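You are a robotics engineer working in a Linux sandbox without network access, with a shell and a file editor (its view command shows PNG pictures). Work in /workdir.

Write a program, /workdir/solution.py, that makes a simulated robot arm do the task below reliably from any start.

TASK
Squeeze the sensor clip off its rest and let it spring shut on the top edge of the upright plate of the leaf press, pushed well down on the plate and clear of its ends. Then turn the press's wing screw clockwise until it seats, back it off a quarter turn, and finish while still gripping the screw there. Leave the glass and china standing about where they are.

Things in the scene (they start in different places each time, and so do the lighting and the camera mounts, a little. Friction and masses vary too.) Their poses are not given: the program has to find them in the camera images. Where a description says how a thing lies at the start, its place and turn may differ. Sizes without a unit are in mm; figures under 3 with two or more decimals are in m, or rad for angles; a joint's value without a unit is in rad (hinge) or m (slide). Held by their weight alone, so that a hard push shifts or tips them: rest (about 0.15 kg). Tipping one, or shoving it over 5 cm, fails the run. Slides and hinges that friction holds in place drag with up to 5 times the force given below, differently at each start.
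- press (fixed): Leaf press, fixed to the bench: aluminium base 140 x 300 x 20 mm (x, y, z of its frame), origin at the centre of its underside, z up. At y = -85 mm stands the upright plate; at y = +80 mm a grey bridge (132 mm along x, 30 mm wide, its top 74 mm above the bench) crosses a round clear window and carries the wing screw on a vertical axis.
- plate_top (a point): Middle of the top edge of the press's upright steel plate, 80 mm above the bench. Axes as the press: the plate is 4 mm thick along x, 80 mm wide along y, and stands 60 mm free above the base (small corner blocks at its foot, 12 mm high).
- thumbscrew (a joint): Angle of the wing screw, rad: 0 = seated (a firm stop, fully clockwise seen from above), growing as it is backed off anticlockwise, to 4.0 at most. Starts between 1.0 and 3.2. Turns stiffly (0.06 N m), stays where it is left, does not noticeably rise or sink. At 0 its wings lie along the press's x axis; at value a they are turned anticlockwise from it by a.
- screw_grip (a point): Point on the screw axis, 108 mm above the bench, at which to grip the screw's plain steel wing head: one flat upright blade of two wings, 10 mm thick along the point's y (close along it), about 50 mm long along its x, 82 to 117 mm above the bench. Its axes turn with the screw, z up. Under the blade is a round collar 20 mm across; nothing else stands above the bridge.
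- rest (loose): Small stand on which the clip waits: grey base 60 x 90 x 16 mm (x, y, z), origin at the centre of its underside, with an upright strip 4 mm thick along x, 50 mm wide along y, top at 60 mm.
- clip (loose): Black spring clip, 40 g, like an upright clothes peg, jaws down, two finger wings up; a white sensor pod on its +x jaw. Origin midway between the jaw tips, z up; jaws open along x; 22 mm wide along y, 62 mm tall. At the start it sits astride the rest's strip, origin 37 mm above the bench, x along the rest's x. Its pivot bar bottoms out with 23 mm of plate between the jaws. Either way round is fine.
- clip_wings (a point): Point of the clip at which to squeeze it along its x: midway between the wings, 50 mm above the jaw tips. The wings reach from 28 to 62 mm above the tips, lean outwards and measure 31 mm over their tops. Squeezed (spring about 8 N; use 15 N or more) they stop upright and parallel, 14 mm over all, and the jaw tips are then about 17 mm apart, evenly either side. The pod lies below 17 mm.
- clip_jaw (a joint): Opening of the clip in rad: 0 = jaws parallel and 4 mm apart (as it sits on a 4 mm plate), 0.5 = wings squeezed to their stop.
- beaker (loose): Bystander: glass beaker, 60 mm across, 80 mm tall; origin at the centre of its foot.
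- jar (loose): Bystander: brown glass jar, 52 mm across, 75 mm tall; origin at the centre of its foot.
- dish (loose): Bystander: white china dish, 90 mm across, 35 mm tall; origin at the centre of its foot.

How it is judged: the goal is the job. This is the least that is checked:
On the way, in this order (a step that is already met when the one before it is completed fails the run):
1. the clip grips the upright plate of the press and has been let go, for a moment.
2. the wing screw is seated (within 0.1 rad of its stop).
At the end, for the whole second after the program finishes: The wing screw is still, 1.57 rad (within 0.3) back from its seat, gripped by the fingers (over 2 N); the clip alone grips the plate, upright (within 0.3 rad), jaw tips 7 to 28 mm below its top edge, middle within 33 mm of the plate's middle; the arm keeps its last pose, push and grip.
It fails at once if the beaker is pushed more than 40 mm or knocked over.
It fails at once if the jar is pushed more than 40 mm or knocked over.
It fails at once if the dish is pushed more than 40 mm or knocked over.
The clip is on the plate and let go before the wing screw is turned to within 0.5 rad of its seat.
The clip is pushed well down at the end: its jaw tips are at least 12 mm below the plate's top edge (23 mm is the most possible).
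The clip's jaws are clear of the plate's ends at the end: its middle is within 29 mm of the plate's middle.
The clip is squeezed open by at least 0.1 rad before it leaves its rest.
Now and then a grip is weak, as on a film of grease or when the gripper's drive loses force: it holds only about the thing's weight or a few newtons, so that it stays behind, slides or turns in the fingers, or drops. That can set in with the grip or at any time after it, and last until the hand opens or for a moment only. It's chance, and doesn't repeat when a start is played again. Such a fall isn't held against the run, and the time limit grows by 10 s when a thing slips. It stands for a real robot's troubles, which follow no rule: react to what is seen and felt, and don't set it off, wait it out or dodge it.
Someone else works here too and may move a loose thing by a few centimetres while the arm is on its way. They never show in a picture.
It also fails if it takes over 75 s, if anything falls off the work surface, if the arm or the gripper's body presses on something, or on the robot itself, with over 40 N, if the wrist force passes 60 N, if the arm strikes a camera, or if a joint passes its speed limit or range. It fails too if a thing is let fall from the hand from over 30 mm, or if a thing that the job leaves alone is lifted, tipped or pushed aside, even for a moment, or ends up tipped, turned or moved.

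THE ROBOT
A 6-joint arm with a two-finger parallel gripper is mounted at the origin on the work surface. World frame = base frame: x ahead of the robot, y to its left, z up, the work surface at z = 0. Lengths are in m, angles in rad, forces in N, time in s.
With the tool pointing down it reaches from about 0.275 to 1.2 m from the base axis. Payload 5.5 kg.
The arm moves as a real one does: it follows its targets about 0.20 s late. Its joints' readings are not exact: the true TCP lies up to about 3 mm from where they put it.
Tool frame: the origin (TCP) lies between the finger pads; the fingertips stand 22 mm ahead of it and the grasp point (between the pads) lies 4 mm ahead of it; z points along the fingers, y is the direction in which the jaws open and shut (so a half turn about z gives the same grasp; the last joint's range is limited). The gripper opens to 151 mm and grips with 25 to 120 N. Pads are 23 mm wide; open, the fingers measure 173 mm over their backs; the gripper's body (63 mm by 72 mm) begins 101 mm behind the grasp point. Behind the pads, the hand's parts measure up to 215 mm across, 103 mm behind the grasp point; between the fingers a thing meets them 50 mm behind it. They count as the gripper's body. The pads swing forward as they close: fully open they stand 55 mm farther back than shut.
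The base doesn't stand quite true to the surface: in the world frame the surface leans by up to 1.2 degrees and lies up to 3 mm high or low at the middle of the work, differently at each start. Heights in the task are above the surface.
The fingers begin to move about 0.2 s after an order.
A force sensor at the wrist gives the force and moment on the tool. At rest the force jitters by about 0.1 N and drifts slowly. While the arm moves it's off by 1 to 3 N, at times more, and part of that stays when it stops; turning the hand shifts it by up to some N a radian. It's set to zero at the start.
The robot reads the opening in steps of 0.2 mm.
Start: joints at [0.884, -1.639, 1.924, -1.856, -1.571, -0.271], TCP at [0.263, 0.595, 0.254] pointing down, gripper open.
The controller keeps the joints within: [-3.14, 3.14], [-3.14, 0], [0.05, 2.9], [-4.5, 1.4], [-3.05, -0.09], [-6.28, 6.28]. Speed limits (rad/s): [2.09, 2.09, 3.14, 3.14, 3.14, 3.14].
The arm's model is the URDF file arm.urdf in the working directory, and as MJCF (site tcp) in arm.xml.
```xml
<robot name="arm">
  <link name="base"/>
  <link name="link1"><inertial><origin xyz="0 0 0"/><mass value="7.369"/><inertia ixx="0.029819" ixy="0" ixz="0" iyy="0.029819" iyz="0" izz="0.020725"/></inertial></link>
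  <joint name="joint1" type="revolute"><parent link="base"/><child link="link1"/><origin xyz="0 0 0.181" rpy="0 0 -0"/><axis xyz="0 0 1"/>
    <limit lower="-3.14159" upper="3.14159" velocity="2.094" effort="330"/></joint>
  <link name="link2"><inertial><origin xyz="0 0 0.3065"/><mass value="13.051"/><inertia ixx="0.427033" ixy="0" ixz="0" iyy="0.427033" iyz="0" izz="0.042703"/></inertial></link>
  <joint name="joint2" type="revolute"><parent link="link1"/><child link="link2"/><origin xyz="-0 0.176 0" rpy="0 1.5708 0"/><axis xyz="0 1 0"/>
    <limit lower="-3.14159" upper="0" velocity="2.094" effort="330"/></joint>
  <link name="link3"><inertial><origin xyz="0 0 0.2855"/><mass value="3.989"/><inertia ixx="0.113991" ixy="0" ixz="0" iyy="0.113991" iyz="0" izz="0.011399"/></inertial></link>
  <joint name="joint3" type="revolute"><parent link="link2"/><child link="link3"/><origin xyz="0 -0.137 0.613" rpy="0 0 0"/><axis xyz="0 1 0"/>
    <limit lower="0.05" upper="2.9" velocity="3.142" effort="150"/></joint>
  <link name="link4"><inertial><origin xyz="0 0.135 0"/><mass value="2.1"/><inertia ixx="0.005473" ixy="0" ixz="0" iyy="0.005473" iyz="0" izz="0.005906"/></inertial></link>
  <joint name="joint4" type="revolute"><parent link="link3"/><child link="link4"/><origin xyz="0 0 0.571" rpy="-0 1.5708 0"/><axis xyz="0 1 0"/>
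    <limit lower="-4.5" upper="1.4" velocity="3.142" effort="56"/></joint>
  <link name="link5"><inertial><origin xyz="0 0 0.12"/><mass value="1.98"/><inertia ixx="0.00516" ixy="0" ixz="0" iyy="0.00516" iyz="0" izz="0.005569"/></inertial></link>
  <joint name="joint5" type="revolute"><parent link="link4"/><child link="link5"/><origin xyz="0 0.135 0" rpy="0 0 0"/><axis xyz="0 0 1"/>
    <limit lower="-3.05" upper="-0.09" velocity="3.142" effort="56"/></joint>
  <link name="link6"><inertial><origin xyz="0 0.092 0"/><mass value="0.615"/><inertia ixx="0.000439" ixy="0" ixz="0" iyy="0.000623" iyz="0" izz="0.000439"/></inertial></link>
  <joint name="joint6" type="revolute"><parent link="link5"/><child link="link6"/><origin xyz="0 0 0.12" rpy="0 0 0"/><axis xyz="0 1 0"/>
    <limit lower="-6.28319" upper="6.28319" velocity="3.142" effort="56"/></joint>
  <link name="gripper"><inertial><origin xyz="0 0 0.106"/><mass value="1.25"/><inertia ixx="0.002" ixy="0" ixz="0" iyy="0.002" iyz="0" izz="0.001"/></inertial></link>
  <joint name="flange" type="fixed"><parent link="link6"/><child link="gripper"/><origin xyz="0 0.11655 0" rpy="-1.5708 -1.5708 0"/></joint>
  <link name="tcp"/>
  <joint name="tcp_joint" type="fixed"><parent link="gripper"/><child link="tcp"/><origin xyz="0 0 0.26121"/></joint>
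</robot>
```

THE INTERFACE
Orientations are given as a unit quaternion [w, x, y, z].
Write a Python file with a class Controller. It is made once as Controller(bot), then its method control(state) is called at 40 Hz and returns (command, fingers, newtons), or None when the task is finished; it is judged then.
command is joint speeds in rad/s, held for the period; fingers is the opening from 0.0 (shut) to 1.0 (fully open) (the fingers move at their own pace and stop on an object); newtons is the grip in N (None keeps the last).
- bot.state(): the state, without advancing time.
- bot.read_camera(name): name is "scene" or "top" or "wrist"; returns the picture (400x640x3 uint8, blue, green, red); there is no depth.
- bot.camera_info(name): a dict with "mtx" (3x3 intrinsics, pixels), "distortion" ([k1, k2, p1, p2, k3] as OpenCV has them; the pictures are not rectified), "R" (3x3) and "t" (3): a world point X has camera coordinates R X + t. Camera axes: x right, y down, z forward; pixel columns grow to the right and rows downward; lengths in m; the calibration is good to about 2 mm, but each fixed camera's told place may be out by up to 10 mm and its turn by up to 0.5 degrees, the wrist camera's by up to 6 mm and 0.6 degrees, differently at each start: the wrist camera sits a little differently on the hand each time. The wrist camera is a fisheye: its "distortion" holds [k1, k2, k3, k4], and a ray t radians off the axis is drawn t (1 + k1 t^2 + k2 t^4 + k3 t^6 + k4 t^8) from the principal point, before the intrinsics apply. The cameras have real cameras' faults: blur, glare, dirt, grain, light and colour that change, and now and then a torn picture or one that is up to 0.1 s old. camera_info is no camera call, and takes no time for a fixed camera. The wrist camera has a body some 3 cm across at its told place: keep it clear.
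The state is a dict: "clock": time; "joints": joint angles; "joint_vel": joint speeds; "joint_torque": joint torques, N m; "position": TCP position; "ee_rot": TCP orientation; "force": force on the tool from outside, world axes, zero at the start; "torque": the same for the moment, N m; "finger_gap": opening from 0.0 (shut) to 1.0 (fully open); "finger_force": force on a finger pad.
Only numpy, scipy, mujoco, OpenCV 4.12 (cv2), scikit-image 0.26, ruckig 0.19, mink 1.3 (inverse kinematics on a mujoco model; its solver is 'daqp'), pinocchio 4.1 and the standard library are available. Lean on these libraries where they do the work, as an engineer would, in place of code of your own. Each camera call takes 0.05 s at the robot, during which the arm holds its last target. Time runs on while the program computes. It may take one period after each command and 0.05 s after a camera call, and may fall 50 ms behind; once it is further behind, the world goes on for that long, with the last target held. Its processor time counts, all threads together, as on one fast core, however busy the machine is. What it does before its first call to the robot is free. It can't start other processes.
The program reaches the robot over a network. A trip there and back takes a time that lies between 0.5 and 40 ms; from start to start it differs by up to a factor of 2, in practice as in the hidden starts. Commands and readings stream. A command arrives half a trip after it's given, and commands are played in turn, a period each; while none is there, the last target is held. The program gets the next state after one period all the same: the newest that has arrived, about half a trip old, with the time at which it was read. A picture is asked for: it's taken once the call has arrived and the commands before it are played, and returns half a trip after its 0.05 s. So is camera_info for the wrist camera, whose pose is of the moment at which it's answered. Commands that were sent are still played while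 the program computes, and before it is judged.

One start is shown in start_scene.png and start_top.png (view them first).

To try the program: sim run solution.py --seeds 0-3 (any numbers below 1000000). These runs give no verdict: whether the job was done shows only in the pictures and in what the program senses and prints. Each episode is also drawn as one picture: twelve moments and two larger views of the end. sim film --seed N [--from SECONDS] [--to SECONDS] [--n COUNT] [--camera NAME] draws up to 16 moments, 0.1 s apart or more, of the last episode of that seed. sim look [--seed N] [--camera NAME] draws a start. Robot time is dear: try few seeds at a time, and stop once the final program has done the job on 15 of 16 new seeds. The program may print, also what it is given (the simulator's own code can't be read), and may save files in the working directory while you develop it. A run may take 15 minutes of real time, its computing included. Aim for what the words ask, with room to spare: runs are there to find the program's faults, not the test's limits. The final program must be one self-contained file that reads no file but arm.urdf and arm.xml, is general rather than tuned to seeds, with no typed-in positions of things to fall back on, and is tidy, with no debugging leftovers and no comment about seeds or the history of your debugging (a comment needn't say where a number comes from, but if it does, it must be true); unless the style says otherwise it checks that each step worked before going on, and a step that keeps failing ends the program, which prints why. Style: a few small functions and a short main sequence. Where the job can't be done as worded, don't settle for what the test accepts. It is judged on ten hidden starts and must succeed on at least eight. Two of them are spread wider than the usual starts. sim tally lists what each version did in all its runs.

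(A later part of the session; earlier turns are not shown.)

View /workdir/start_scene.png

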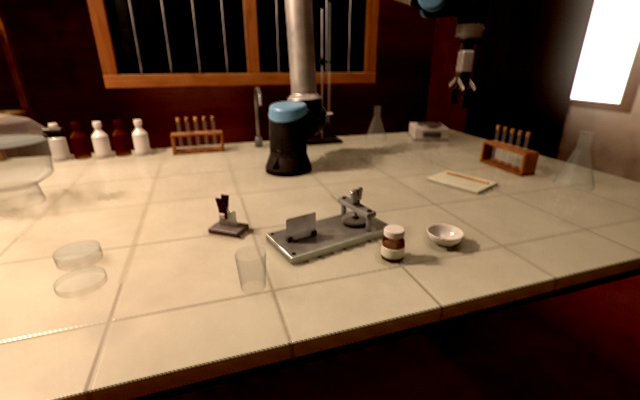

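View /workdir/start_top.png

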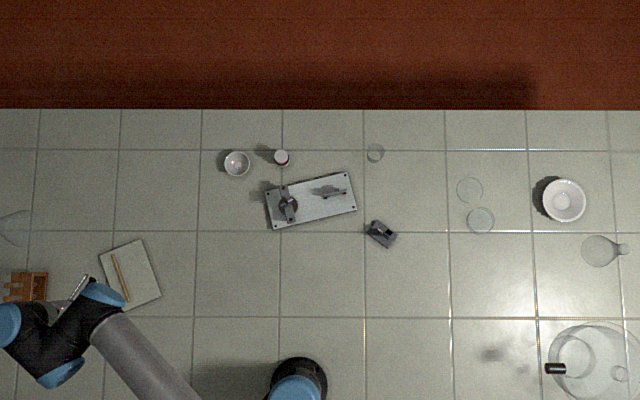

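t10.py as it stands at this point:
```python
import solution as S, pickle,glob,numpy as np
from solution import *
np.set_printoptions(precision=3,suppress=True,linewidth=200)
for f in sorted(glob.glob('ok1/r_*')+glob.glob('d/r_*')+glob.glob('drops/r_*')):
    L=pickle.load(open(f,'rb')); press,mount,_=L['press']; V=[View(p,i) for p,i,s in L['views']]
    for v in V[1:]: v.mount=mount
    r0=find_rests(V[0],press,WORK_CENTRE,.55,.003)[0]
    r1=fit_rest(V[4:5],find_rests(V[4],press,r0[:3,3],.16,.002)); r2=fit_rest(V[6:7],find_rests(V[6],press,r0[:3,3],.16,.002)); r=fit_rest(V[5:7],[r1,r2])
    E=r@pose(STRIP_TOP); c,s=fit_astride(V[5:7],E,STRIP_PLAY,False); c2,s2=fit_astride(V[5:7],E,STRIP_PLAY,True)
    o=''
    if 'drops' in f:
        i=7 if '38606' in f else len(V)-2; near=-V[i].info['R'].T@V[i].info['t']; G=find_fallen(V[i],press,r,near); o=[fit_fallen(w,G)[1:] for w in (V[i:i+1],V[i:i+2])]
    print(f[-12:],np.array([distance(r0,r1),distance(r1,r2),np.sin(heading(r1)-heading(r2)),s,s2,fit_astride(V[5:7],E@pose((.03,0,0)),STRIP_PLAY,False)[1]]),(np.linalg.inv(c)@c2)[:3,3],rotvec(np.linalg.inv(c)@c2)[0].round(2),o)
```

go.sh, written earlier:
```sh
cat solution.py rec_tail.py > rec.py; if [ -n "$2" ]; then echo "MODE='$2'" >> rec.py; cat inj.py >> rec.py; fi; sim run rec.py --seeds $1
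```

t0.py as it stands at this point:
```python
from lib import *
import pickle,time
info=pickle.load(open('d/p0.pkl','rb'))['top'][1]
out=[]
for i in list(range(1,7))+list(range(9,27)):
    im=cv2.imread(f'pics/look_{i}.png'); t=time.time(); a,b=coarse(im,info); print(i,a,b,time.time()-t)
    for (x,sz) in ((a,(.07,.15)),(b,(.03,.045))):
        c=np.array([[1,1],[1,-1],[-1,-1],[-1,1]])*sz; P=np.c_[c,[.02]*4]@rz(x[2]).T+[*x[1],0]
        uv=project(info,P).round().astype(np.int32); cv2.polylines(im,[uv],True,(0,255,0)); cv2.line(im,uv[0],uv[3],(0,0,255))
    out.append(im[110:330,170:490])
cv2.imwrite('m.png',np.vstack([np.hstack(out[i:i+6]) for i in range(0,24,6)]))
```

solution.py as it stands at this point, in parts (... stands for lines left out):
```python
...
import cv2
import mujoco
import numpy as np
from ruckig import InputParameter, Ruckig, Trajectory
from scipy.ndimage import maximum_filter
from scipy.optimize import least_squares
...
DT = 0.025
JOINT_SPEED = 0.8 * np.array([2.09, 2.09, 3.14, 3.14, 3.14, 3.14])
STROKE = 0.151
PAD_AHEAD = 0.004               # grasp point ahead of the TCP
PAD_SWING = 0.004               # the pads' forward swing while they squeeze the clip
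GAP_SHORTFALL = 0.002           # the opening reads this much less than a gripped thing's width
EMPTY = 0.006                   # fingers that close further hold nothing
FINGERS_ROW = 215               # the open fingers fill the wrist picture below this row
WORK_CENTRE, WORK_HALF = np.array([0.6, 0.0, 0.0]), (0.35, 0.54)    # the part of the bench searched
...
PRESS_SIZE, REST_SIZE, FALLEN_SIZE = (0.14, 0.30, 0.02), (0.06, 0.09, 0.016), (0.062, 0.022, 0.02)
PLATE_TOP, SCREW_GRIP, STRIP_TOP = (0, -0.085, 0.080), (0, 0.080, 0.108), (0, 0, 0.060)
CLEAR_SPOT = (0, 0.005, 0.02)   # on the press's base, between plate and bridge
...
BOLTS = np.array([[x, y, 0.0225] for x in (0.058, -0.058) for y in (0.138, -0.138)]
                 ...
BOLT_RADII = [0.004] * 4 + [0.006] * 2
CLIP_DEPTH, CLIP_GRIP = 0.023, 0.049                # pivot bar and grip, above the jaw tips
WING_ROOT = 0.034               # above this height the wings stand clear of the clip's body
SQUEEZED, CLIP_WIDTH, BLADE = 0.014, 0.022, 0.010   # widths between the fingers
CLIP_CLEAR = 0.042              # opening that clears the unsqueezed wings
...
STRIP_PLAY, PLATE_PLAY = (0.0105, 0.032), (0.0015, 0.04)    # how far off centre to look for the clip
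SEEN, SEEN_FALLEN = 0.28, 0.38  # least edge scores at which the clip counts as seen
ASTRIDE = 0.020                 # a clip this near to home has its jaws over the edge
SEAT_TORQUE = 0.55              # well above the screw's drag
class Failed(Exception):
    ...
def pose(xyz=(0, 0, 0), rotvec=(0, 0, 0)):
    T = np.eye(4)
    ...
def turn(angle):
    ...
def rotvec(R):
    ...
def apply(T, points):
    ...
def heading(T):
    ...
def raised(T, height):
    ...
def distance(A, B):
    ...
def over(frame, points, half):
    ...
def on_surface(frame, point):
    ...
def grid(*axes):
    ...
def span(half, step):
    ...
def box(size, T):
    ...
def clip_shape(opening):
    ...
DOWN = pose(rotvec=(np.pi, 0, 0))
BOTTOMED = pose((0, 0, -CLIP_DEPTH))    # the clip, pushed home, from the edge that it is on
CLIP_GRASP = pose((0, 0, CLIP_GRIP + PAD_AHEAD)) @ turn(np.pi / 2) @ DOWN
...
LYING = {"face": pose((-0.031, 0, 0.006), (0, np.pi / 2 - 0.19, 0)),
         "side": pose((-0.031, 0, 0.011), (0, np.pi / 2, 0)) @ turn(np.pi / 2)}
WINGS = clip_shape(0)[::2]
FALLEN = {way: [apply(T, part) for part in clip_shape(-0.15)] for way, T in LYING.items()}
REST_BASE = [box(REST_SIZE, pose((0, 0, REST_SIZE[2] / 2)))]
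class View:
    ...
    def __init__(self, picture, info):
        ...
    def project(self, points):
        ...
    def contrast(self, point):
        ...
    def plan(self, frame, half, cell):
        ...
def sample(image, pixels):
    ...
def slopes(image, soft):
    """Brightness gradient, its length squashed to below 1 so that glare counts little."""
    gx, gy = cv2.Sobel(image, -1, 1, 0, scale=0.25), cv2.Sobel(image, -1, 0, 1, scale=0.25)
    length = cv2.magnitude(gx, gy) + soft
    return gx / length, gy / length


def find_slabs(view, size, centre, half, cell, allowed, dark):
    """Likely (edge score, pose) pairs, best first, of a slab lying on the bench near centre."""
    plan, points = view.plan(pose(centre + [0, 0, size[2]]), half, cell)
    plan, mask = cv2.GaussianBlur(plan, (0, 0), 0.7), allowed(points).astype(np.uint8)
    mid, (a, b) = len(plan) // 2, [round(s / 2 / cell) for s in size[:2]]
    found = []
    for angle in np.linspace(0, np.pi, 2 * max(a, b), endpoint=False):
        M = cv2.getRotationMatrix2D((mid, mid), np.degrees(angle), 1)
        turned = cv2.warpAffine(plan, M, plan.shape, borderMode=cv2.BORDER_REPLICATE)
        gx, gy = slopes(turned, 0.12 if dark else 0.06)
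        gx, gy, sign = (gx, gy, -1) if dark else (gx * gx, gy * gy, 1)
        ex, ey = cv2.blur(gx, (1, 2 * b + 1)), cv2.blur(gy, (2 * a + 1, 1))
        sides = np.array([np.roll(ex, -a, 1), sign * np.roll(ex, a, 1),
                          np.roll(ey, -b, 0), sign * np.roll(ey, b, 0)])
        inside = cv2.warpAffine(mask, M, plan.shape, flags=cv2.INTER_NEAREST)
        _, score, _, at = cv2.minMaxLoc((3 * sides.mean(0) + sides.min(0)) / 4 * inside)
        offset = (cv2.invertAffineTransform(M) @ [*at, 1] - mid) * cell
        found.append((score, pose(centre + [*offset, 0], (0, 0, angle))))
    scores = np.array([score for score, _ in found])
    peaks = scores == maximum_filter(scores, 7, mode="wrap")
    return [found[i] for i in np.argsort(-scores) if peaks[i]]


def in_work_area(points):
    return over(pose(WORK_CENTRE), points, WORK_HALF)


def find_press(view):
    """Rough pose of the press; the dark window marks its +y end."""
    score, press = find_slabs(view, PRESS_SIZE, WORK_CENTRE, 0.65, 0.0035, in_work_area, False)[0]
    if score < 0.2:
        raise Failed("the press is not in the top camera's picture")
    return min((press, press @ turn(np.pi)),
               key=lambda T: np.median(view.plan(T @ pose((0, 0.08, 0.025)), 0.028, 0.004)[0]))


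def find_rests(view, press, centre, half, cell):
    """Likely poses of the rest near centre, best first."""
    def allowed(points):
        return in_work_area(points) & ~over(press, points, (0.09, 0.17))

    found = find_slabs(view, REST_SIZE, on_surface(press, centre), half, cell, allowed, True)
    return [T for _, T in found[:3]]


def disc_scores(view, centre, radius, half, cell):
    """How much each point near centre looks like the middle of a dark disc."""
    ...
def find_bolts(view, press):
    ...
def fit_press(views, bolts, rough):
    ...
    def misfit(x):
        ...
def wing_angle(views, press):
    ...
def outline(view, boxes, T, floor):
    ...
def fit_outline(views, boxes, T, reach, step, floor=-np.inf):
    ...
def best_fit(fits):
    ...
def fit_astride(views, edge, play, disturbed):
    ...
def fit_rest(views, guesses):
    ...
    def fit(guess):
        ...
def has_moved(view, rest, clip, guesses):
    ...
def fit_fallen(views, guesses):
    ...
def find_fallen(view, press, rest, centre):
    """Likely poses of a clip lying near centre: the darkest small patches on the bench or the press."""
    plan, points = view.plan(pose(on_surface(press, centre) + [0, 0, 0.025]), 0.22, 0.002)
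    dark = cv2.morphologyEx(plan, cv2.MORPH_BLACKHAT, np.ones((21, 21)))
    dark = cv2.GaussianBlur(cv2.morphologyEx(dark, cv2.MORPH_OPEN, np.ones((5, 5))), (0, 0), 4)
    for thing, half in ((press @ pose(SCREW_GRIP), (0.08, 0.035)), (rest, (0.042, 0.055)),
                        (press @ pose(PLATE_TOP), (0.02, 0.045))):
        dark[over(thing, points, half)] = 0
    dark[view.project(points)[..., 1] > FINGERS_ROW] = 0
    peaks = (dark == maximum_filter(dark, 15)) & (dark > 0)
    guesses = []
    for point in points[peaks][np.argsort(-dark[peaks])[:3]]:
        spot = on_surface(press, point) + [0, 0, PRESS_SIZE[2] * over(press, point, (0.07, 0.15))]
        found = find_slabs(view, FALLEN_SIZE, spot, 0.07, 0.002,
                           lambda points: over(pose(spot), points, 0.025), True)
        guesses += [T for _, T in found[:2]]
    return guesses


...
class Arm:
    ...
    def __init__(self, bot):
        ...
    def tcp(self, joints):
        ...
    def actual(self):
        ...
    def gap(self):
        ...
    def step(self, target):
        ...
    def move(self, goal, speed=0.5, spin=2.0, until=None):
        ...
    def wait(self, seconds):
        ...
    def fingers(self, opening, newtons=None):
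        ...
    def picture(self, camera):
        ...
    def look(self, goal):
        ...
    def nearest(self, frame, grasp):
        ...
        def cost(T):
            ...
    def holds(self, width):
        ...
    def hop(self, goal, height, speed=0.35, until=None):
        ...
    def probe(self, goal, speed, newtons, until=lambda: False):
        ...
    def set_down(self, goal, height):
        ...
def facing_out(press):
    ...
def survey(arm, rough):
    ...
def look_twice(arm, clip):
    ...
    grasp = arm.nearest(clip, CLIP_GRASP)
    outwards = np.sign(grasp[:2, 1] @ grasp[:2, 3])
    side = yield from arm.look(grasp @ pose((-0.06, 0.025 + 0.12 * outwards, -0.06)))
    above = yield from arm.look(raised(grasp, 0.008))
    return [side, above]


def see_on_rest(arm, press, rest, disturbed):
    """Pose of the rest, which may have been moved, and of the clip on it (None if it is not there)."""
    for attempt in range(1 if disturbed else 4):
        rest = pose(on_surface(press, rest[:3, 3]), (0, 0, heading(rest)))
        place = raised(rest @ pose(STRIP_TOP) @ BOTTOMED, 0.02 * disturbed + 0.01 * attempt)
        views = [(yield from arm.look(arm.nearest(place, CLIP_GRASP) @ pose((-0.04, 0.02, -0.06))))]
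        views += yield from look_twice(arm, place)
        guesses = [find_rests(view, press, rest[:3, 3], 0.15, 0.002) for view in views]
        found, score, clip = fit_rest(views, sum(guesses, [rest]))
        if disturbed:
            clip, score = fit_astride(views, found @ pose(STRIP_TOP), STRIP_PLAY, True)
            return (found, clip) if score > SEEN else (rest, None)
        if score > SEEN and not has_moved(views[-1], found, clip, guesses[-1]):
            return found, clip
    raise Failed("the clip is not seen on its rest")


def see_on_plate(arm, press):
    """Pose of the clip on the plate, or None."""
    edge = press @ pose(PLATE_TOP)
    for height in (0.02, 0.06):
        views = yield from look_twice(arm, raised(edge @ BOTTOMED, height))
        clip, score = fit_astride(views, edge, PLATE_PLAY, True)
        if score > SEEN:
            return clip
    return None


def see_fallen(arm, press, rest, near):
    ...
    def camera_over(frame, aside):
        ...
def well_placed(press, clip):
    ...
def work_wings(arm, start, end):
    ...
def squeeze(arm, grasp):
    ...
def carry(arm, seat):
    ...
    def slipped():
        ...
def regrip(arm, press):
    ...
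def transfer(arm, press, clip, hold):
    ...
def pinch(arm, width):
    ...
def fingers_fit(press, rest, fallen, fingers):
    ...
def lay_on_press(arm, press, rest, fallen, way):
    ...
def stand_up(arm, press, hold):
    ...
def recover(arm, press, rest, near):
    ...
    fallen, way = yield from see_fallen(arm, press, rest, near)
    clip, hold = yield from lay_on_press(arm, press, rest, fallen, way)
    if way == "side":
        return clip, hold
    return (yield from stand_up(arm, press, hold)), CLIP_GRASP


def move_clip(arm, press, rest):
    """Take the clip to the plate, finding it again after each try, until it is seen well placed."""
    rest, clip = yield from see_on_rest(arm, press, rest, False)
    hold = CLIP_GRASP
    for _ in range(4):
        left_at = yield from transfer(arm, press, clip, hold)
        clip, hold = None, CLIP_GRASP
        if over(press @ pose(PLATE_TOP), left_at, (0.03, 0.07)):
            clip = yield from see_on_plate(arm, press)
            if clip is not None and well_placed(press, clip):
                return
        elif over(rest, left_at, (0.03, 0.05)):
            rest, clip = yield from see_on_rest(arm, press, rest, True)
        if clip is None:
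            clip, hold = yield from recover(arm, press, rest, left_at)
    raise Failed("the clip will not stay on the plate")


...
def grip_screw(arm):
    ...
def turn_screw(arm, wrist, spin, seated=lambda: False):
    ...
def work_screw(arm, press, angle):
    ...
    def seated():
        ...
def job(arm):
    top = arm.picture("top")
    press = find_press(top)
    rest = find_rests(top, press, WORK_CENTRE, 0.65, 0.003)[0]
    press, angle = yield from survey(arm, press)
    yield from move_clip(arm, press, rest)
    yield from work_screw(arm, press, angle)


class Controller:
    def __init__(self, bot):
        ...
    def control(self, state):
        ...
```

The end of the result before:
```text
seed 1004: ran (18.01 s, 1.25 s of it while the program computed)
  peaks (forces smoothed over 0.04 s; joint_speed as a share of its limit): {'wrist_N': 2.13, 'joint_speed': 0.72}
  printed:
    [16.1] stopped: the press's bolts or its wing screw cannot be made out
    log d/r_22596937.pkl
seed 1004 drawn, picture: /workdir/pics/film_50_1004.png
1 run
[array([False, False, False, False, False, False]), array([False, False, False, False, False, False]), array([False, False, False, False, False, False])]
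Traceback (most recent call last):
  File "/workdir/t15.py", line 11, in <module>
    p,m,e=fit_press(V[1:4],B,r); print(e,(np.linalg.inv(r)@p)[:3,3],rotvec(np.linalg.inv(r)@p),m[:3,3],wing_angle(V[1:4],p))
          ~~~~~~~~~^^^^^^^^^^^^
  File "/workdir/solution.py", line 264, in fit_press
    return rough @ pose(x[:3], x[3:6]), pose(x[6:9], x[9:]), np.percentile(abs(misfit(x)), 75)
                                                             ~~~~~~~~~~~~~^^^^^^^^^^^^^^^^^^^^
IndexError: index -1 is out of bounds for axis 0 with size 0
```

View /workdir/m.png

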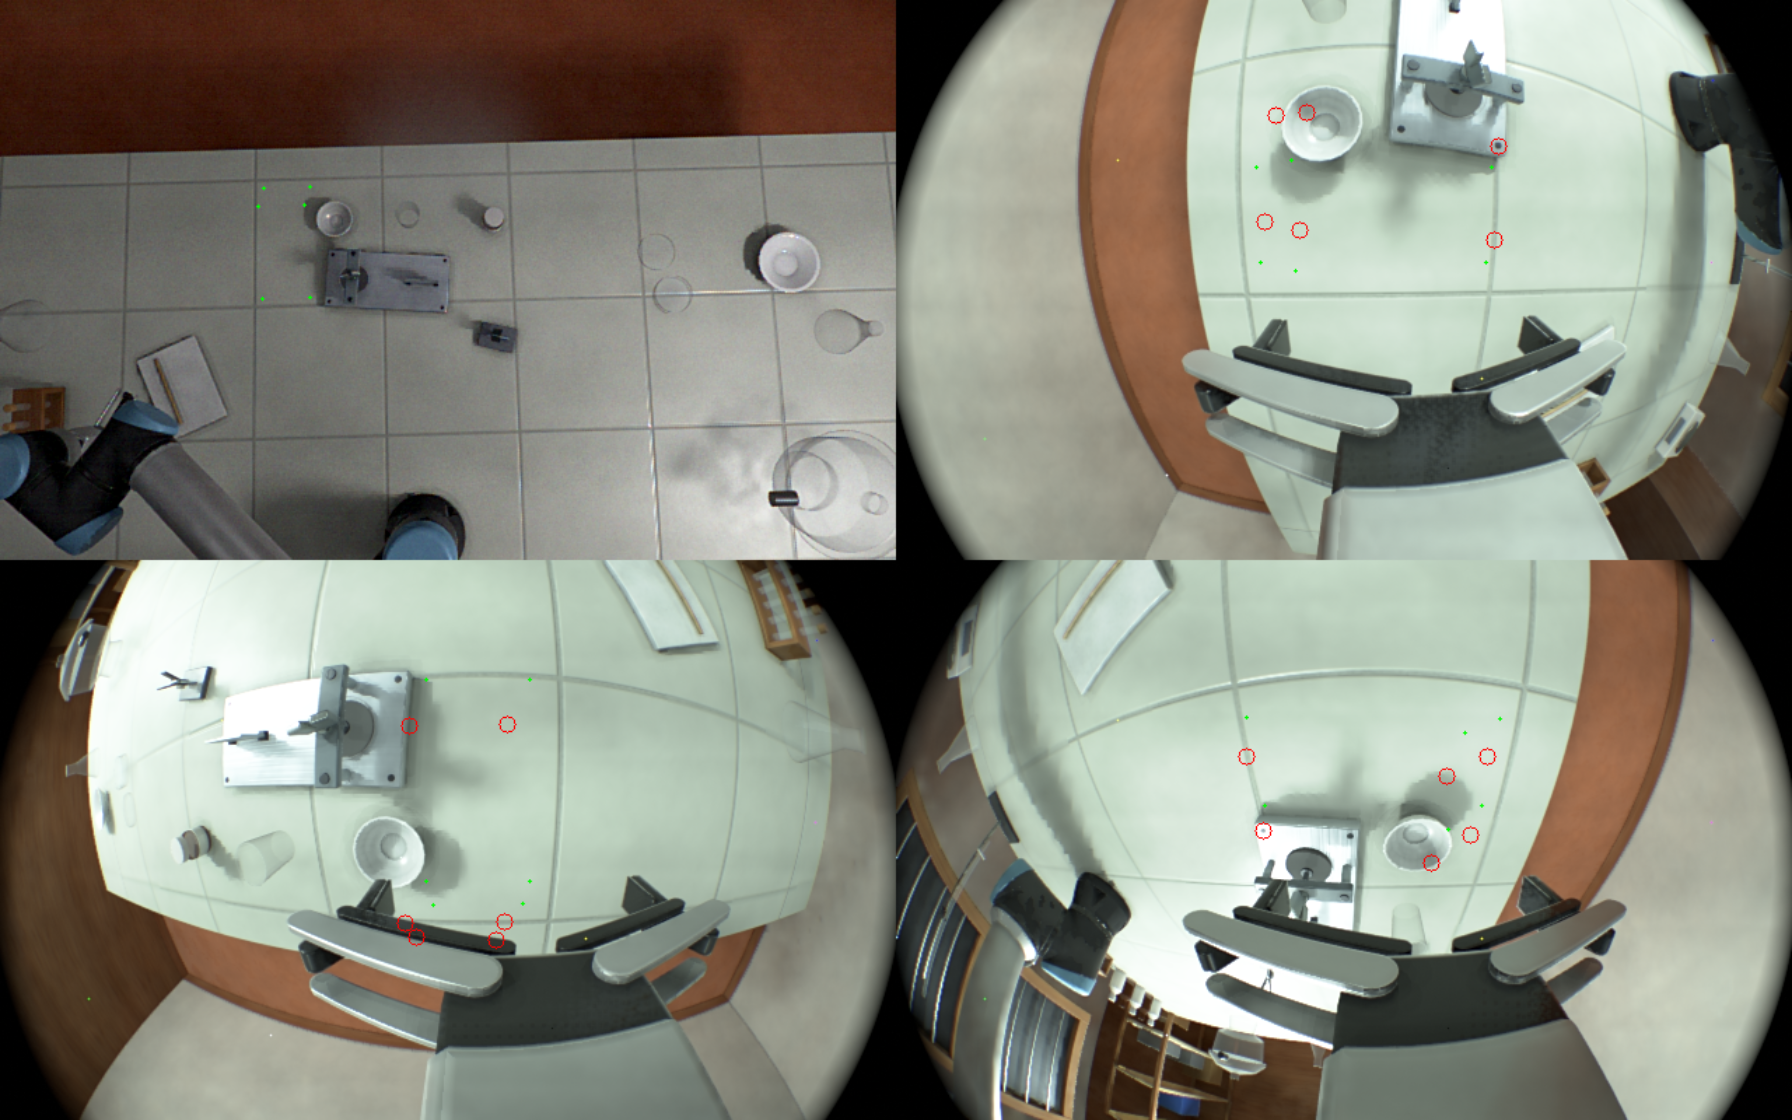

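```bash
cd /workdir; python - <<'E'
s=open('solution.py').read()
def rep(a,b):
    global s
    assert a in s,a
    s=s.replace(a,b)
a=s.index('def find_slabs'); b=s.index('def in_work_area')
s=s[:a]+'''def shifted(image, x, y):
    return np.roll(image, (-round(y), -round(x)), (0, 1))


def side_scores(plan, a, b, dark):
    """Edge strength along each side of a rectangle of half sizes a, b (pixels), for every place."""
    gx, gy = slopes(plan, 0.12 if dark else 0.06)
    gx, gy, sign = (gx, gy, -1) if dark else (gx * gx, gy * gy, 1)
    ex, ey = cv2.blur(gx, (1, 2 * round(b) + 1)), cv2.blur(gy, (2 * round(a) + 1, 1))
    return np.array([shifted(ex, a, 0), sign * shifted(ex, -a, 0),
                     shifted(ey, 0, b), sign * shifted(ey, 0, -b)])


def dark_slab(plan, a, b):
    sides = side_scores(plan, a, b, True)
    return (3 * sides.mean(0) + sides.min(0)) / 4


def bolted_slab(plan, a, b):
    """Edges of either sign with dark dots at the corners: the joints of the bench's tiles have none."""
    xx, xy, yy = [cv2.Sobel(plan, -1, 2 - k, k, scale=0.25) for k in range(3)]
    dots = np.maximum(xx + yy - cv2.magnitude(xx - yy, 2 * xy), 0)
    dots = cv2.dilate(dots / (dots + 0.06), np.ones((5, 5)))
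    corners = np.array([shifted(dots, x, y) for x, y, _ in BOLTS[:4] * 2 * a / PRESS_SIZE[0]])
    return np.mean([s.mean(0) + s.min(0) for s in (side_scores(plan, a, b, False), corners)], 0) / 2


def find_slabs(view, size, centre, half, cell, allowed, scorer=dark_slab):
    """Likely (score, pose) pairs, best first, of a slab lying on the bench near centre."""
    plan, points = view.plan(pose(centre + [0, 0, size[2]]), half, cell)
    plan, mask = cv2.GaussianBlur(plan, (0, 0), 0.7), allowed(points).astype(np.uint8)
    mid, found = len(plan) // 2, []
    for angle in np.linspace(0, np.pi, round(max(size) / cell), endpoint=False):
        M = cv2.getRotationMatrix2D((mid, mid), np.degrees(angle), 1)
        turned = cv2.warpAffine(plan, M, plan.shape, borderMode=cv2.BORDER_REPLICATE)
        inside = cv2.warpAffine(mask, M, plan.shape, flags=cv2.INTER_NEAREST)
        _, score, _, at = cv2.minMaxLoc(scorer(turned, size[0] / 2 / cell, size[1] / 2 / cell) * inside)
        offset = (cv2.invertAffineTransform(M) @ [*at, 1] - mid) * cell
        found.append((score, pose(centre + [*offset, 0], (0, 0, angle))))
    scores = np.array([score for score, _ in found])
    peaks = scores == maximum_filter(scores, 7, mode="wrap")
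    return [found[i] for i in np.argsort(-scores) if peaks[i]]


'''+s[b:]
rep("in_work_area, False)[0]","in_work_area, bolted_slab)[0]")
rep("half, cell, allowed, True)","half, cell, allowed)")
rep('''0.07, 0.002,
                           lambda points: over(pose(spot), points, 0.025), True)''','''0.07, 0.002,
                           lambda points: over(pose(spot), points, 0.025))''')
open('solution.py','w').write(s)
E
cat > t16.py <<'E'
from solution import *
import pickle,glob,time
np.set_printoptions(precision=2,suppress=True,linewidth=200)
info=pickle.load(open('d/p0.pkl','rb'))['top'][1]
items=[(cv2.imread(l.split()[-1]),info,None) for l in open('looks.txt')]+[(cv2.imread(f'pics/look_{i}.png'),info,None) for i in range(9,27)]
for f in glob.glob('*/r_*'):
    L=pickle.load(open(f,'rb')); items.append((*L['views'][0][:2],L.get('press',[None])[0]))
R=[]
for im,inf,true in items:
    v=View(im,inf); t=time.time(); p=find_press(v); t=time.time()-t
    s=find_slabs(v,PRESS_SIZE,WORK_CENTRE,.65,.0035,lambda P:over(p,P,.03),bolted_slab)[0][0]
    s2=find_slabs(v,PRESS_SIZE,WORK_CENTRE,.65,.0035,lambda P:in_work_area(P)&~over(p,P,.04),bolted_slab)[0][0]
    rs,r=find_slabs(v,REST_SIZE,WORK_CENTRE,.65,.003,lambda P:in_work_area(P)&~over(p,P,(.09,.17)))[0]
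    rs2=find_slabs(v,REST_SIZE,WORK_CENTRE,.65,.003,lambda P:in_work_area(P)&~over(p,P,(.09,.17))&~over(r,P,.08))[0][0]
    d=[np.median(v.plan(T@pose((0,.08,.025)),.028,.004)[0]) for T in (p,p@turn(np.pi))]
    R.append([s,s2,s/s2,rs,rs2,rs/rs2,d[1]-d[0],abs(heading(p)-2*np.pi*round(heading(p)/2/np.pi)),distance(p,true) if true is not None else 0,abs(np.sin(heading(p)-heading(true))) if true is not None else 0,t])
R=np.array(R); print(len(R)); np.set_printoptions(precision=3); print(R.min(0)); print(np.percentile(R,5,axis=0)); print(np.median(R,0)); print(R.max(0))
E
python t16.py
```

```text
106
[0.558 0.245 1.249 0.321 0.249 1.099 0.185 0.    0.    0.    0.496]
[0.582 0.296 1.49  0.473 0.277 1.252 0.265 0.    0.    0.    0.573]
[0.648 0.362 1.793 0.598 0.347 1.716 0.488 0.183 0.    0.    0.816]
[0.738 0.464 2.42  0.722 0.469 2.528 0.893 0.365 0.021 0.038 1.448]
```

```bash
cd /workdir; python - <<'E'
s=open('solution.py').read()
def rep(a,b):
    global s
    assert a in s,a
    s=s.replace(a,b)
rep('''def find_rests(view, press, centre, half, cell):
    """Likely poses of the rest near centre, best first."""
    def allowed(points):
        return in_work_area(points) & ~over(press, points, (0.09, 0.17))
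''','''def find_rests(view, press, centre, half, cell, shun=None):
    """Likely poses of the rest near centre, and away from the pose shun if given, best first."""
    def allowed(points):
        free = in_work_area(points) & ~over(press, points, (0.09, 0.17))
        return free if shun is None else free & ~over(shun, points, 0.1)
''')
a=s.index('def see_on_rest'); b=s.index('def see_on_plate')
s=s[:a]+'''def look_at_rest(arm, press, rest, height):
    """Three pictures of the place where the rest should be, and guesses at its pose from each."""
    rest = pose(on_surface(press, rest[:3, 3]), (0, 0, heading(rest)))
    place = raised(rest @ pose(STRIP_TOP) @ BOTTOMED, height)
    views = [(yield from arm.look(arm.nearest(place, CLIP_GRASP) @ pose((-0.04, 0.02, -0.06))))]
    views += yield from look_twice(arm, place)
    return views, [[rest]] + [find_rests(view, press, rest[:3, 3], 0.15, 0.002) for view in views]


def see_waiting(arm, press, top):
    """Poses of the rest, which may be moved while the arm is on its way, and of the clip on it."""
    best = find_rests(top, press, WORK_CENTRE, 0.65, 0.003)[0]
    second = find_rests(top, press, WORK_CENTRE, 0.65, 0.003, shun=best)[0]
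    for place, height in ((best, 0), (best, 0.015), (second, 0.015), (best, 0.03), (second, 0)):
        views, guesses = yield from look_at_rest(arm, press, place, height)
        rest, score, clip = fit_rest(views, sum(guesses, []))
        if score > SEEN and not has_moved(views[-1], rest, clip, guesses[-1]):
            return rest, clip
        yield from arm.move(raised(arm.target, 0.04))
    raise Failed("the clip is not seen on its rest")


def see_on_rest(arm, press, rest):
    """Pose of the clip if it stayed behind on the rest, or None."""
    views, guesses = yield from look_at_rest(arm, press, rest, 0.02)
    rest = fit_rest(views, sum(guesses, []))[0]
    clip, score = fit_astride(views, rest @ pose(STRIP_TOP), STRIP_PLAY, True)
    return clip if score > SEEN else None


'''+s[b:]
rep("def move_clip(arm, press, rest):","def move_clip(arm, press, rest, clip):")
rep('''    rest, clip = yield from see_on_rest(arm, press, rest, False)
''','')
rep('''        elif over(rest, left_at, (0.03, 0.05)):
            rest, clip = yield from see_on_rest(arm, press, rest, True)''','''        elif over(rest, left_at, (0.06, 0.07)):
            clip = yield from see_on_rest(arm, press, rest)''')
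rep('''    press = find_press(top)
    rest = find_rests(top, press, WORK_CENTRE, 0.65, 0.003)[0]
    press, angle = yield from survey(arm, press)
    yield from move_clip(arm, press, rest)
''','''    press, angle = yield from survey(arm, find_press(top))
    rest, clip = yield from see_waiting(arm, press, top)
    yield from move_clip(arm, press, rest, clip)
''')
open('solution.py','w').write(s)
E
sh go.sh 1004 stay; sim run solution.py --seeds 2000-2007
```

```text
seed 1004: ran (49.02 s, 3.77 s of it while the program computed)
  peaks (forces smoothed over 0.04 s; joint_speed as a share of its limit): {'wrist_N': 11.13, 'joint_speed': 0.63}
  printed:
    [18.0] INJECT stay [-0.0008  0.0007  0.0033]
    [18.2] the clip slipped in the fingers
    [37.5] clip on the plate: 19 mm down, 4 mm off centre, tilted 0.07 rad
    [47.7] screw seated and backed off 1.59 rad, gripped with 40 N
    log d/r_22648273.pkl
seed 1004 drawn, picture: /workdir/pics/film_51_1004.png
1 run
seed 2000: ran (40.87 s, 2.39 s of it while the program computed)
  peaks (forces smoothed over 0.04 s; joint_speed as a share of its limit): {'wrist_N': 12.46, 'joint_speed': 0.75}
  printed:
    clip on the plate: 19 mm down, 2 mm off centre, tilted 0.05 rad
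    screw seated and backed off 1.58 rad, gripped with 41 N
seed 2001: ran (40.77 s, 2.36 s of it while the program computed)
  peaks (forces smoothed over 0.04 s; joint_speed as a share of its limit): {'wrist_N': 13.95, 'joint_speed': 0.67}
  printed:
    clip on the plate: 19 mm down, 1 mm off centre, tilted 0.05 rad
    screw seated and backed off 1.59 rad, gripped with 40 N
seed 2002: ran (40.87 s, 2.19 s of it while the program computed)
  peaks (forces smoothed over 0.04 s; joint_speed as a share of its limit): {'wrist_N': 17.19, 'joint_speed': 0.63}
  printed:
    clip on the plate: 23 mm down, 2 mm off centre, tilted 0.05 rad
    screw seated and backed off 1.60 rad, gripped with 41 N
seed 2003: ran (40.38 s, 2.39 s of it while the program computed)
  peaks (forces smoothed over 0.04 s; joint_speed as a share of its limit): {'wrist_N': 11.09, 'joint_speed': 0.66}
  printed:
    clip on the plate: 19 mm down, 1 mm off centre, tilted 0.03 rad
    screw seated and backed off 1.58 rad, gripped with 40 N
seed 2004: ran (39.05 s, 2.05 s of it while the program computed)
  peaks (forces smoothed over 0.04 s; joint_speed as a share of its limit): {'wrist_N': 11.49, 'joint_speed': 0.64}
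  printed:
    clip on the plate: 19 mm down, 2 mm off centre, tilted 0.05 rad
    screw seated and backed off 1.58 rad, gripped with 41 N
seed 2005: ran (40.19 s, 2.16 s of it while the program computed)
  peaks (forces smoothed over 0.04 s; joint_speed as a share of its limit): {'wrist_N': 11.76, 'joint_speed': 0.65}
  printed:
    clip on the plate: 21 mm down, 0 mm off centre, tilted 0.00 rad
    screw seated and backed off 1.59 rad, gripped with 40 N
seed 2006: ran (41.02 s, 2.04 s of it while the program computed)
  peaks (forces smoothed over 0.04 s; joint_speed as a share of its limit): {'wrist_N': 13.14, 'joint_speed': 0.63}
  printed:
    clip on the plate: 21 mm down, 1 mm off centre, tilted 0.02 rad
    screw seated and backed off 1.59 rad, gripped with 40 N
seed 2007: ran (40.36 s, 2.23 s of it while the program computed)
  peaks (forces smoothed over 0.04 s; joint_speed as a share of its limit): {'wrist_N': 13.53, 'joint_speed': 0.66}
  printed:
    clip on the plate: 19 mm down, 0 mm off centre, tilted 0.00 rad
    screw seated and backed off 1.58 rad, gripped with 40 N
seed 2000 drawn, picture: /workdir/pics/film_59_2000.png
seed 2001 drawn, picture: /workdir/pics/film_59_2001.png
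seed 2002 drawn, picture: /workdir/pics/film_59_2002.png
seed 2003 drawn, picture: /workdir/pics/film_59_2003.png
seed 2004 drawn, picture: /workdir/pics/film_59_2004.png
seed 2005 drawn, picture: /workdir/pics/film_59_2005.png
seed 2006 drawn, picture: /workdir/pics/film_59_2006.png
seed 2007 drawn, picture: /workdir/pics/film_59_2007.png
8 run
```

```bash
cd /workdir; sim run solution.py --seeds 2008-2015; python - <<'E'
import cv2,glob,numpy as np
ims=[]
for s in range(2000,2016):
    im=cv2.imread(glob.glob(f'pics/film_*_{s}.png')[-1]); a=im[0:225,0:300][70:170,60:270]; b=im[450:675,900:1200][70:170,60:270]
    ims.append(cv2.resize(np.vstack([a,b]),None,fx=2.2,fy=2.2,interpolation=cv2.INTER_CUBIC))
cv2.imwrite('m.png',np.vstack([np.hstack(ims[i:i+4]) for i in range(0,16,4)]))
E
sim tally
```

View /workdir/m.png

```text
seed 2008: ran (40.41 s, 2.33 s of it while the program computed)
  peaks (forces smoothed over 0.04 s; joint_speed as a share of its limit): {'wrist_N': 11.07, 'joint_speed': 0.66}
  printed:
    clip on the plate: 20 mm down, 1 mm off centre, tilted 0.03 rad
    screw seated and backed off 1.58 rad, gripped with 41 N
seed 2009: ran (39.43 s, 2.42 s of it while the program computed)
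  peaks (forces smoothed over 0.04 s; joint_speed as a share of its limit): {'wrist_N': 15.14, 'joint_speed': 0.64}
  printed:
    clip on the plate: 20 mm down, 1 mm off centre, tilted 0.03 rad
    screw seated and backed off 1.58 rad, gripped with 40 N
seed 2010: ran (40.61 s, 2.29 s of it while the program computed)
  peaks (forces smoothed over 0.04 s; joint_speed as a share of its limit): {'wrist_N': 13.04, 'joint_speed': 0.73}
  printed:
    clip on the plate: 20 mm down, 1 mm off centre, tilted 0.03 rad
    screw seated and backed off 1.58 rad, gripped with 40 N
seed 2011: ran (38.83 s, 2.3 s of it while the program computed)
  peaks (forces smoothed over 0.04 s; joint_speed as a share of its limit): {'wrist_N': 10.92, 'joint_speed': 0.63}
  printed:
    clip on the plate: 20 mm down, 1 mm off centre, tilted 0.02 rad
    screw seated and backed off 1.59 rad, gripped with 40 N
seed 2012: ran (39.29 s, 2.0 s of it while the program computed)
  peaks (forces smoothed over 0.04 s; joint_speed as a share of its limit): {'wrist_N': 12.5, 'joint_speed': 0.62}
  printed:
    clip on the plate: 19 mm down, 1 mm off centre, tilted 0.02 rad
    screw seated and backed off 1.58 rad, gripped with 40 N
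seed 2013: ran (39.09 s, 2.15 s of it while the program computed)
  peaks (forces smoothed over 0.04 s; joint_speed as a share of its limit): {'wrist_N': 12.69, 'joint_speed': 0.68}
  printed:
    clip on the plate: 20 mm down, 2 mm off centre, tilted 0.05 rad
    screw seated and backed off 1.59 rad, gripped with 40 N
seed 2014: ran (38.83 s, 2.19 s of it while the program computed)
  peaks (forces smoothed over 0.04 s; joint_speed as a share of its limit): {'wrist_N': 12.74, 'joint_speed': 0.63}
  printed:
    clip on the plate: 18 mm down, 3 mm off centre, tilted 0.05 rad
    screw seated and backed off 1.58 rad, gripped with 41 N
seed 2015: ran (38.57 s, 2.12 s of it while the program computed)
  peaks (forces smoothed over 0.04 s; joint_speed as a share of its limit): {'wrist_N': 16.52, 'joint_speed': 0.66}
  printed:
    clip on the plate: 20 mm down, 1 mm off centre, tilted 0.03 rad
    screw seated and backed off 1.58 rad, gripped with 40 N
seed 2008 drawn, picture: /workdir/pics/film_67_2008.png
seed 2009 drawn, picture: /workdir/pics/film_67_2009.png
seed 2010 drawn, picture: /workdir/pics/film_67_2010.png
seed 2011 drawn, picture: /workdir/pics/film_67_2011.png
seed 2012 drawn, picture: /workdir/pics/film_67_2012.png
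seed 2013 drawn, picture: /workdir/pics/film_67_2013.png
seed 2014 drawn, picture: /workdir/pics/film_67_2014.png
seed 2015 drawn, picture: /workdir/pics/film_67_2015.png
8 run
versions 1-10: 30 runs
version 11, rec.py: 1 runs, on seeds 29; peak wrist force 14 N, highest fall 0 mm, largest shift of a thing to be left alone 0 mm
version 12, rec.py: 1 runs, on seeds 30; peak wrist force 18 N, highest fall 0 mm, largest shift of a thing to be left alone 0 mm
version 13, rec.py: 1 runs, on seeds 31; peak wrist force 2 N, highest fall 0 mm, largest shift of a thing to be left alone 0 mm
version 14, rec.py: 1 runs, on seeds 32; peak wrist force 14 N, highest fall 0 mm, largest shift of a thing to be left alone 0 mm
version 15, rec.py: 3 runs, on seeds 33-35; peak wrist force 44 N, highest fall 70 mm, largest shift of a thing to be left alone 1 mm
version 16, rec.py: 2 runs, on seeds 120,123; peak wrist force 14 N, highest fall 0 mm, largest shift of a thing to be left alone 0 mm
version 17, rec.py: 1 runs, on seeds 31; peak wrist force 13 N, highest fall 0 mm, largest shift of a thing to be left alone 0 mm
version 18, rec.py: 1 runs, on seeds 35; peak wrist force 18 N, highest fall 70 mm, largest shift of a thing to be left alone 0 mm
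version 19, solution.py: 8 runs, on seeds 1000-1007; peak wrist force 14 N, highest fall 0 mm, largest shift of a thing to be left alone 1 mm
version 20, rec.py: 1 runs, on seeds 1004; peak wrist force 2 N, highest fall 0 mm, largest shift of a thing to be left alone 0 mm
version 21, rec.py: 1 runs, on seeds 1004; peak wrist force 11 N, highest fall 0 mm, largest shift of a thing to be left alone 0 mm
version 22, solution.py as it stands: 16 runs, on seeds 2000-2015; peak wrist force 17 N, highest fall 0 mm, largest shift of a thing to be left alone 1 mm
```

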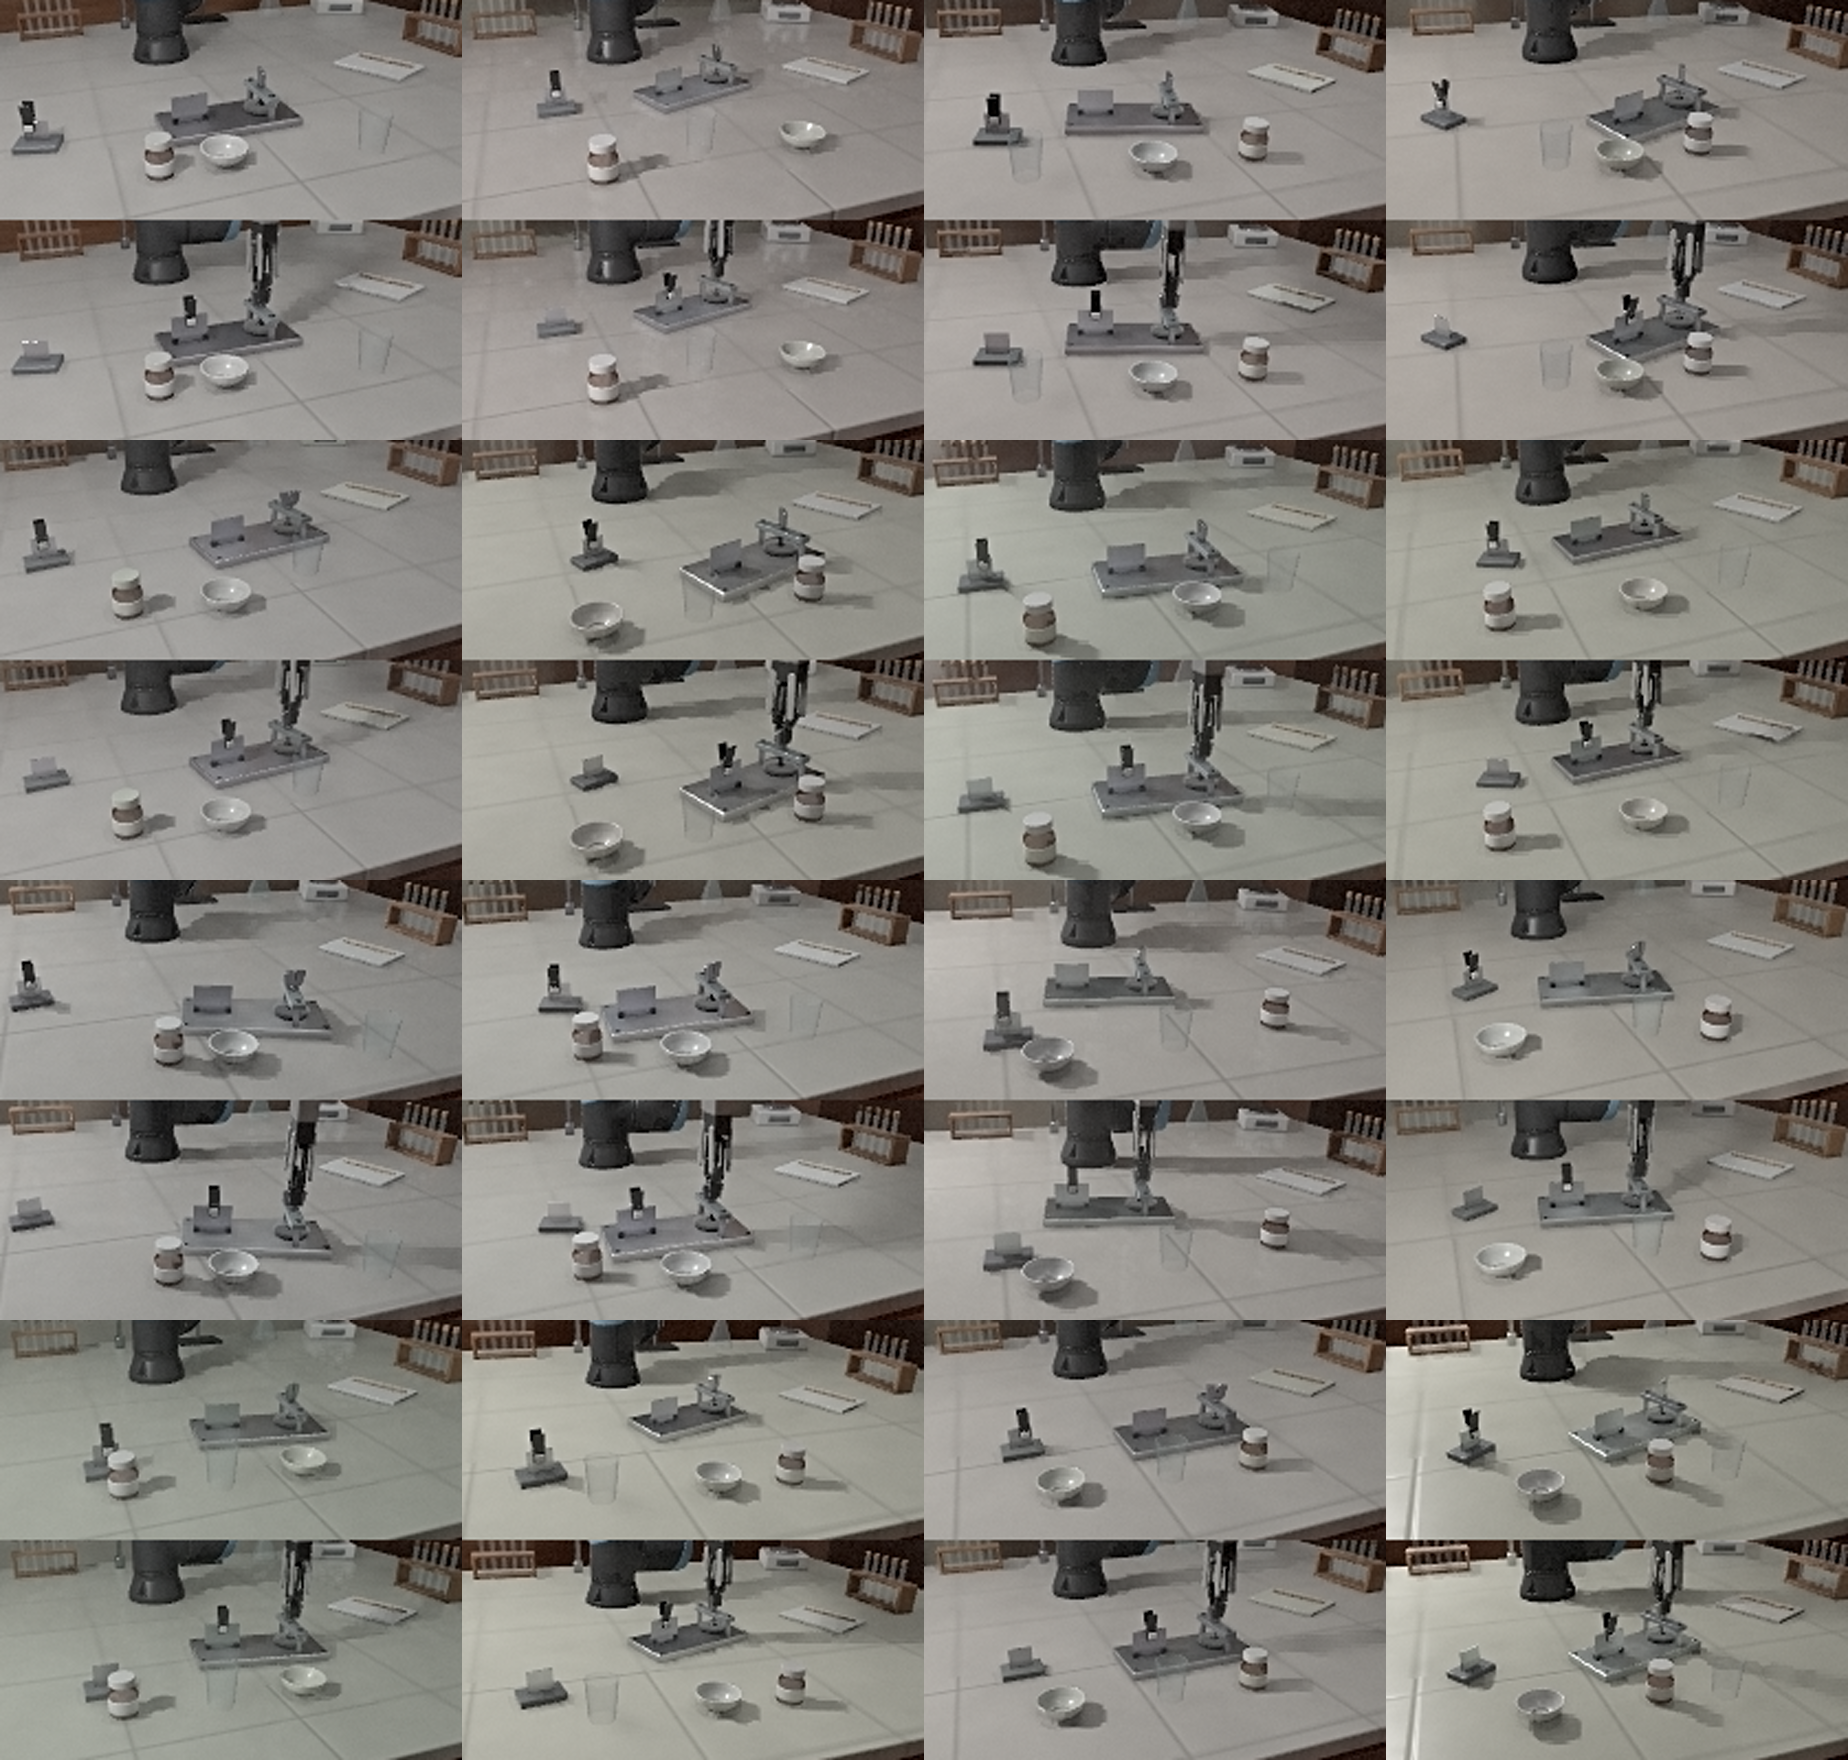

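```bash
cd /workdir; python t10.py | tail -16 | head -8 | sed 's/.*\[(/[(/'; python - <<'E'
import ast,re
s=open('solution.py').read(); t=ast.parse(s)
names=[n.name for n in ast.walk(t) if isinstance(n,ast.FunctionDef)]+re.findall(r'\b[A-Z][A-Z_]{3,}\b',s)
print('unused:',{n for n in names if len(re.findall(r'\b'+n+r'\b',s))<2}); print(len(s.splitlines()),'lines; longest',max(map(len,s.splitlines())))
E
grep -n -i 'seed\|debug\|print\|open(' solution.py; mkdir -p dev; mv t*.py v*.py pl.py probe* lib.py inj*.py rec*.py go.sh looks.txt m*.png d old ok1 ok2 drops dev/; rm -rf __pycache__; ls
```

```text
unused: {'MORPH_OPEN', 'INTER_NEAREST', 'INTER_LINEAR', 'MORPH_BLACKHAT'}
882 lines; longest 109
643:    print(f"clip on the plate: {-1000 * height:.0f} mm down, {1000 * abs(aside):.0f} mm off centre, "
700:        print("the clip slipped in the fingers")
855:    print(f"screw seated and backed off {felt - arm.state['joints'][5]:.2f} rad, "
879:            print("stopped:", reason)
arm.urdf
arm.xml
dev
pics
solution.py
start_scene.png
start_top.png
Traceback (most recent call last):
  File "/workdir/t10.py", line 5, in <module>
    L=pickle.load(open(f,'rb')); press,mount,_=L['press']; V=[View(p,i) for p,i,s in L['views']]
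                                               ~^^^^^^^^^
KeyError: 'press'
```

```bash
cd /workdir; cat > dev/t17.py <<'E'
from solution import *
import pickle,glob
for f in sorted(glob.glob('dev/drops/r_*')):
    L=pickle.load(open(f,'rb')); press,mount,_=L['press']; V=[View(p,i) for p,i,s in L['views']]
    for v in V[1:]: v.mount=mount
    r=fit_rest(V[4:7],find_rests(V[4],press,find_rests(V[0],press,WORK_CENTRE,.65,.003)[0][:3,3],.15,.002))[0]
    i=7 if '38606' in f else len(V)-2; near=-V[i].info['R'].T@V[i].info['t']
    T,s,w=fit_fallen(V[i:i+2],find_fallen(V[i],press,r,near)); print(f[-12:],w,round(s,2),T[:2,3].round(3))
E
PYTHONDONTWRITEBYTECODE=1 PYTHONPATH=. python dev/t17.py
```

```text
Traceback (most recent call last):
  File "/workdir/dev/t17.py", line 1, in <module>
    from solution import *
  File "/workdir/solution.py", line 6, in <module>
    import cv2
ModuleNotFoundError: No module named 'cv2'
```

```bash
cd /workdir; python -B < dev/t17.py
```

```text
22373343.pkl face 0.42 [ 0.495 -0.242]
22373435.pkl face 0.46 [ 0.549 -0.22 ]
22373535.pkl face 0.5 [ 0.574 -0.218]
22373582.pkl face 0.58 [ 0.419 -0.005]
22375815.pkl face 0.52 [ 0.583 -0.065]
22420506.pkl side 0.56 [ 0.634 -0.11 ]
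22434193.pkl side 0.57 [ 0.529 -0.128]
22438606.pkl face 0.6 [ 0.53  -0.162]
```

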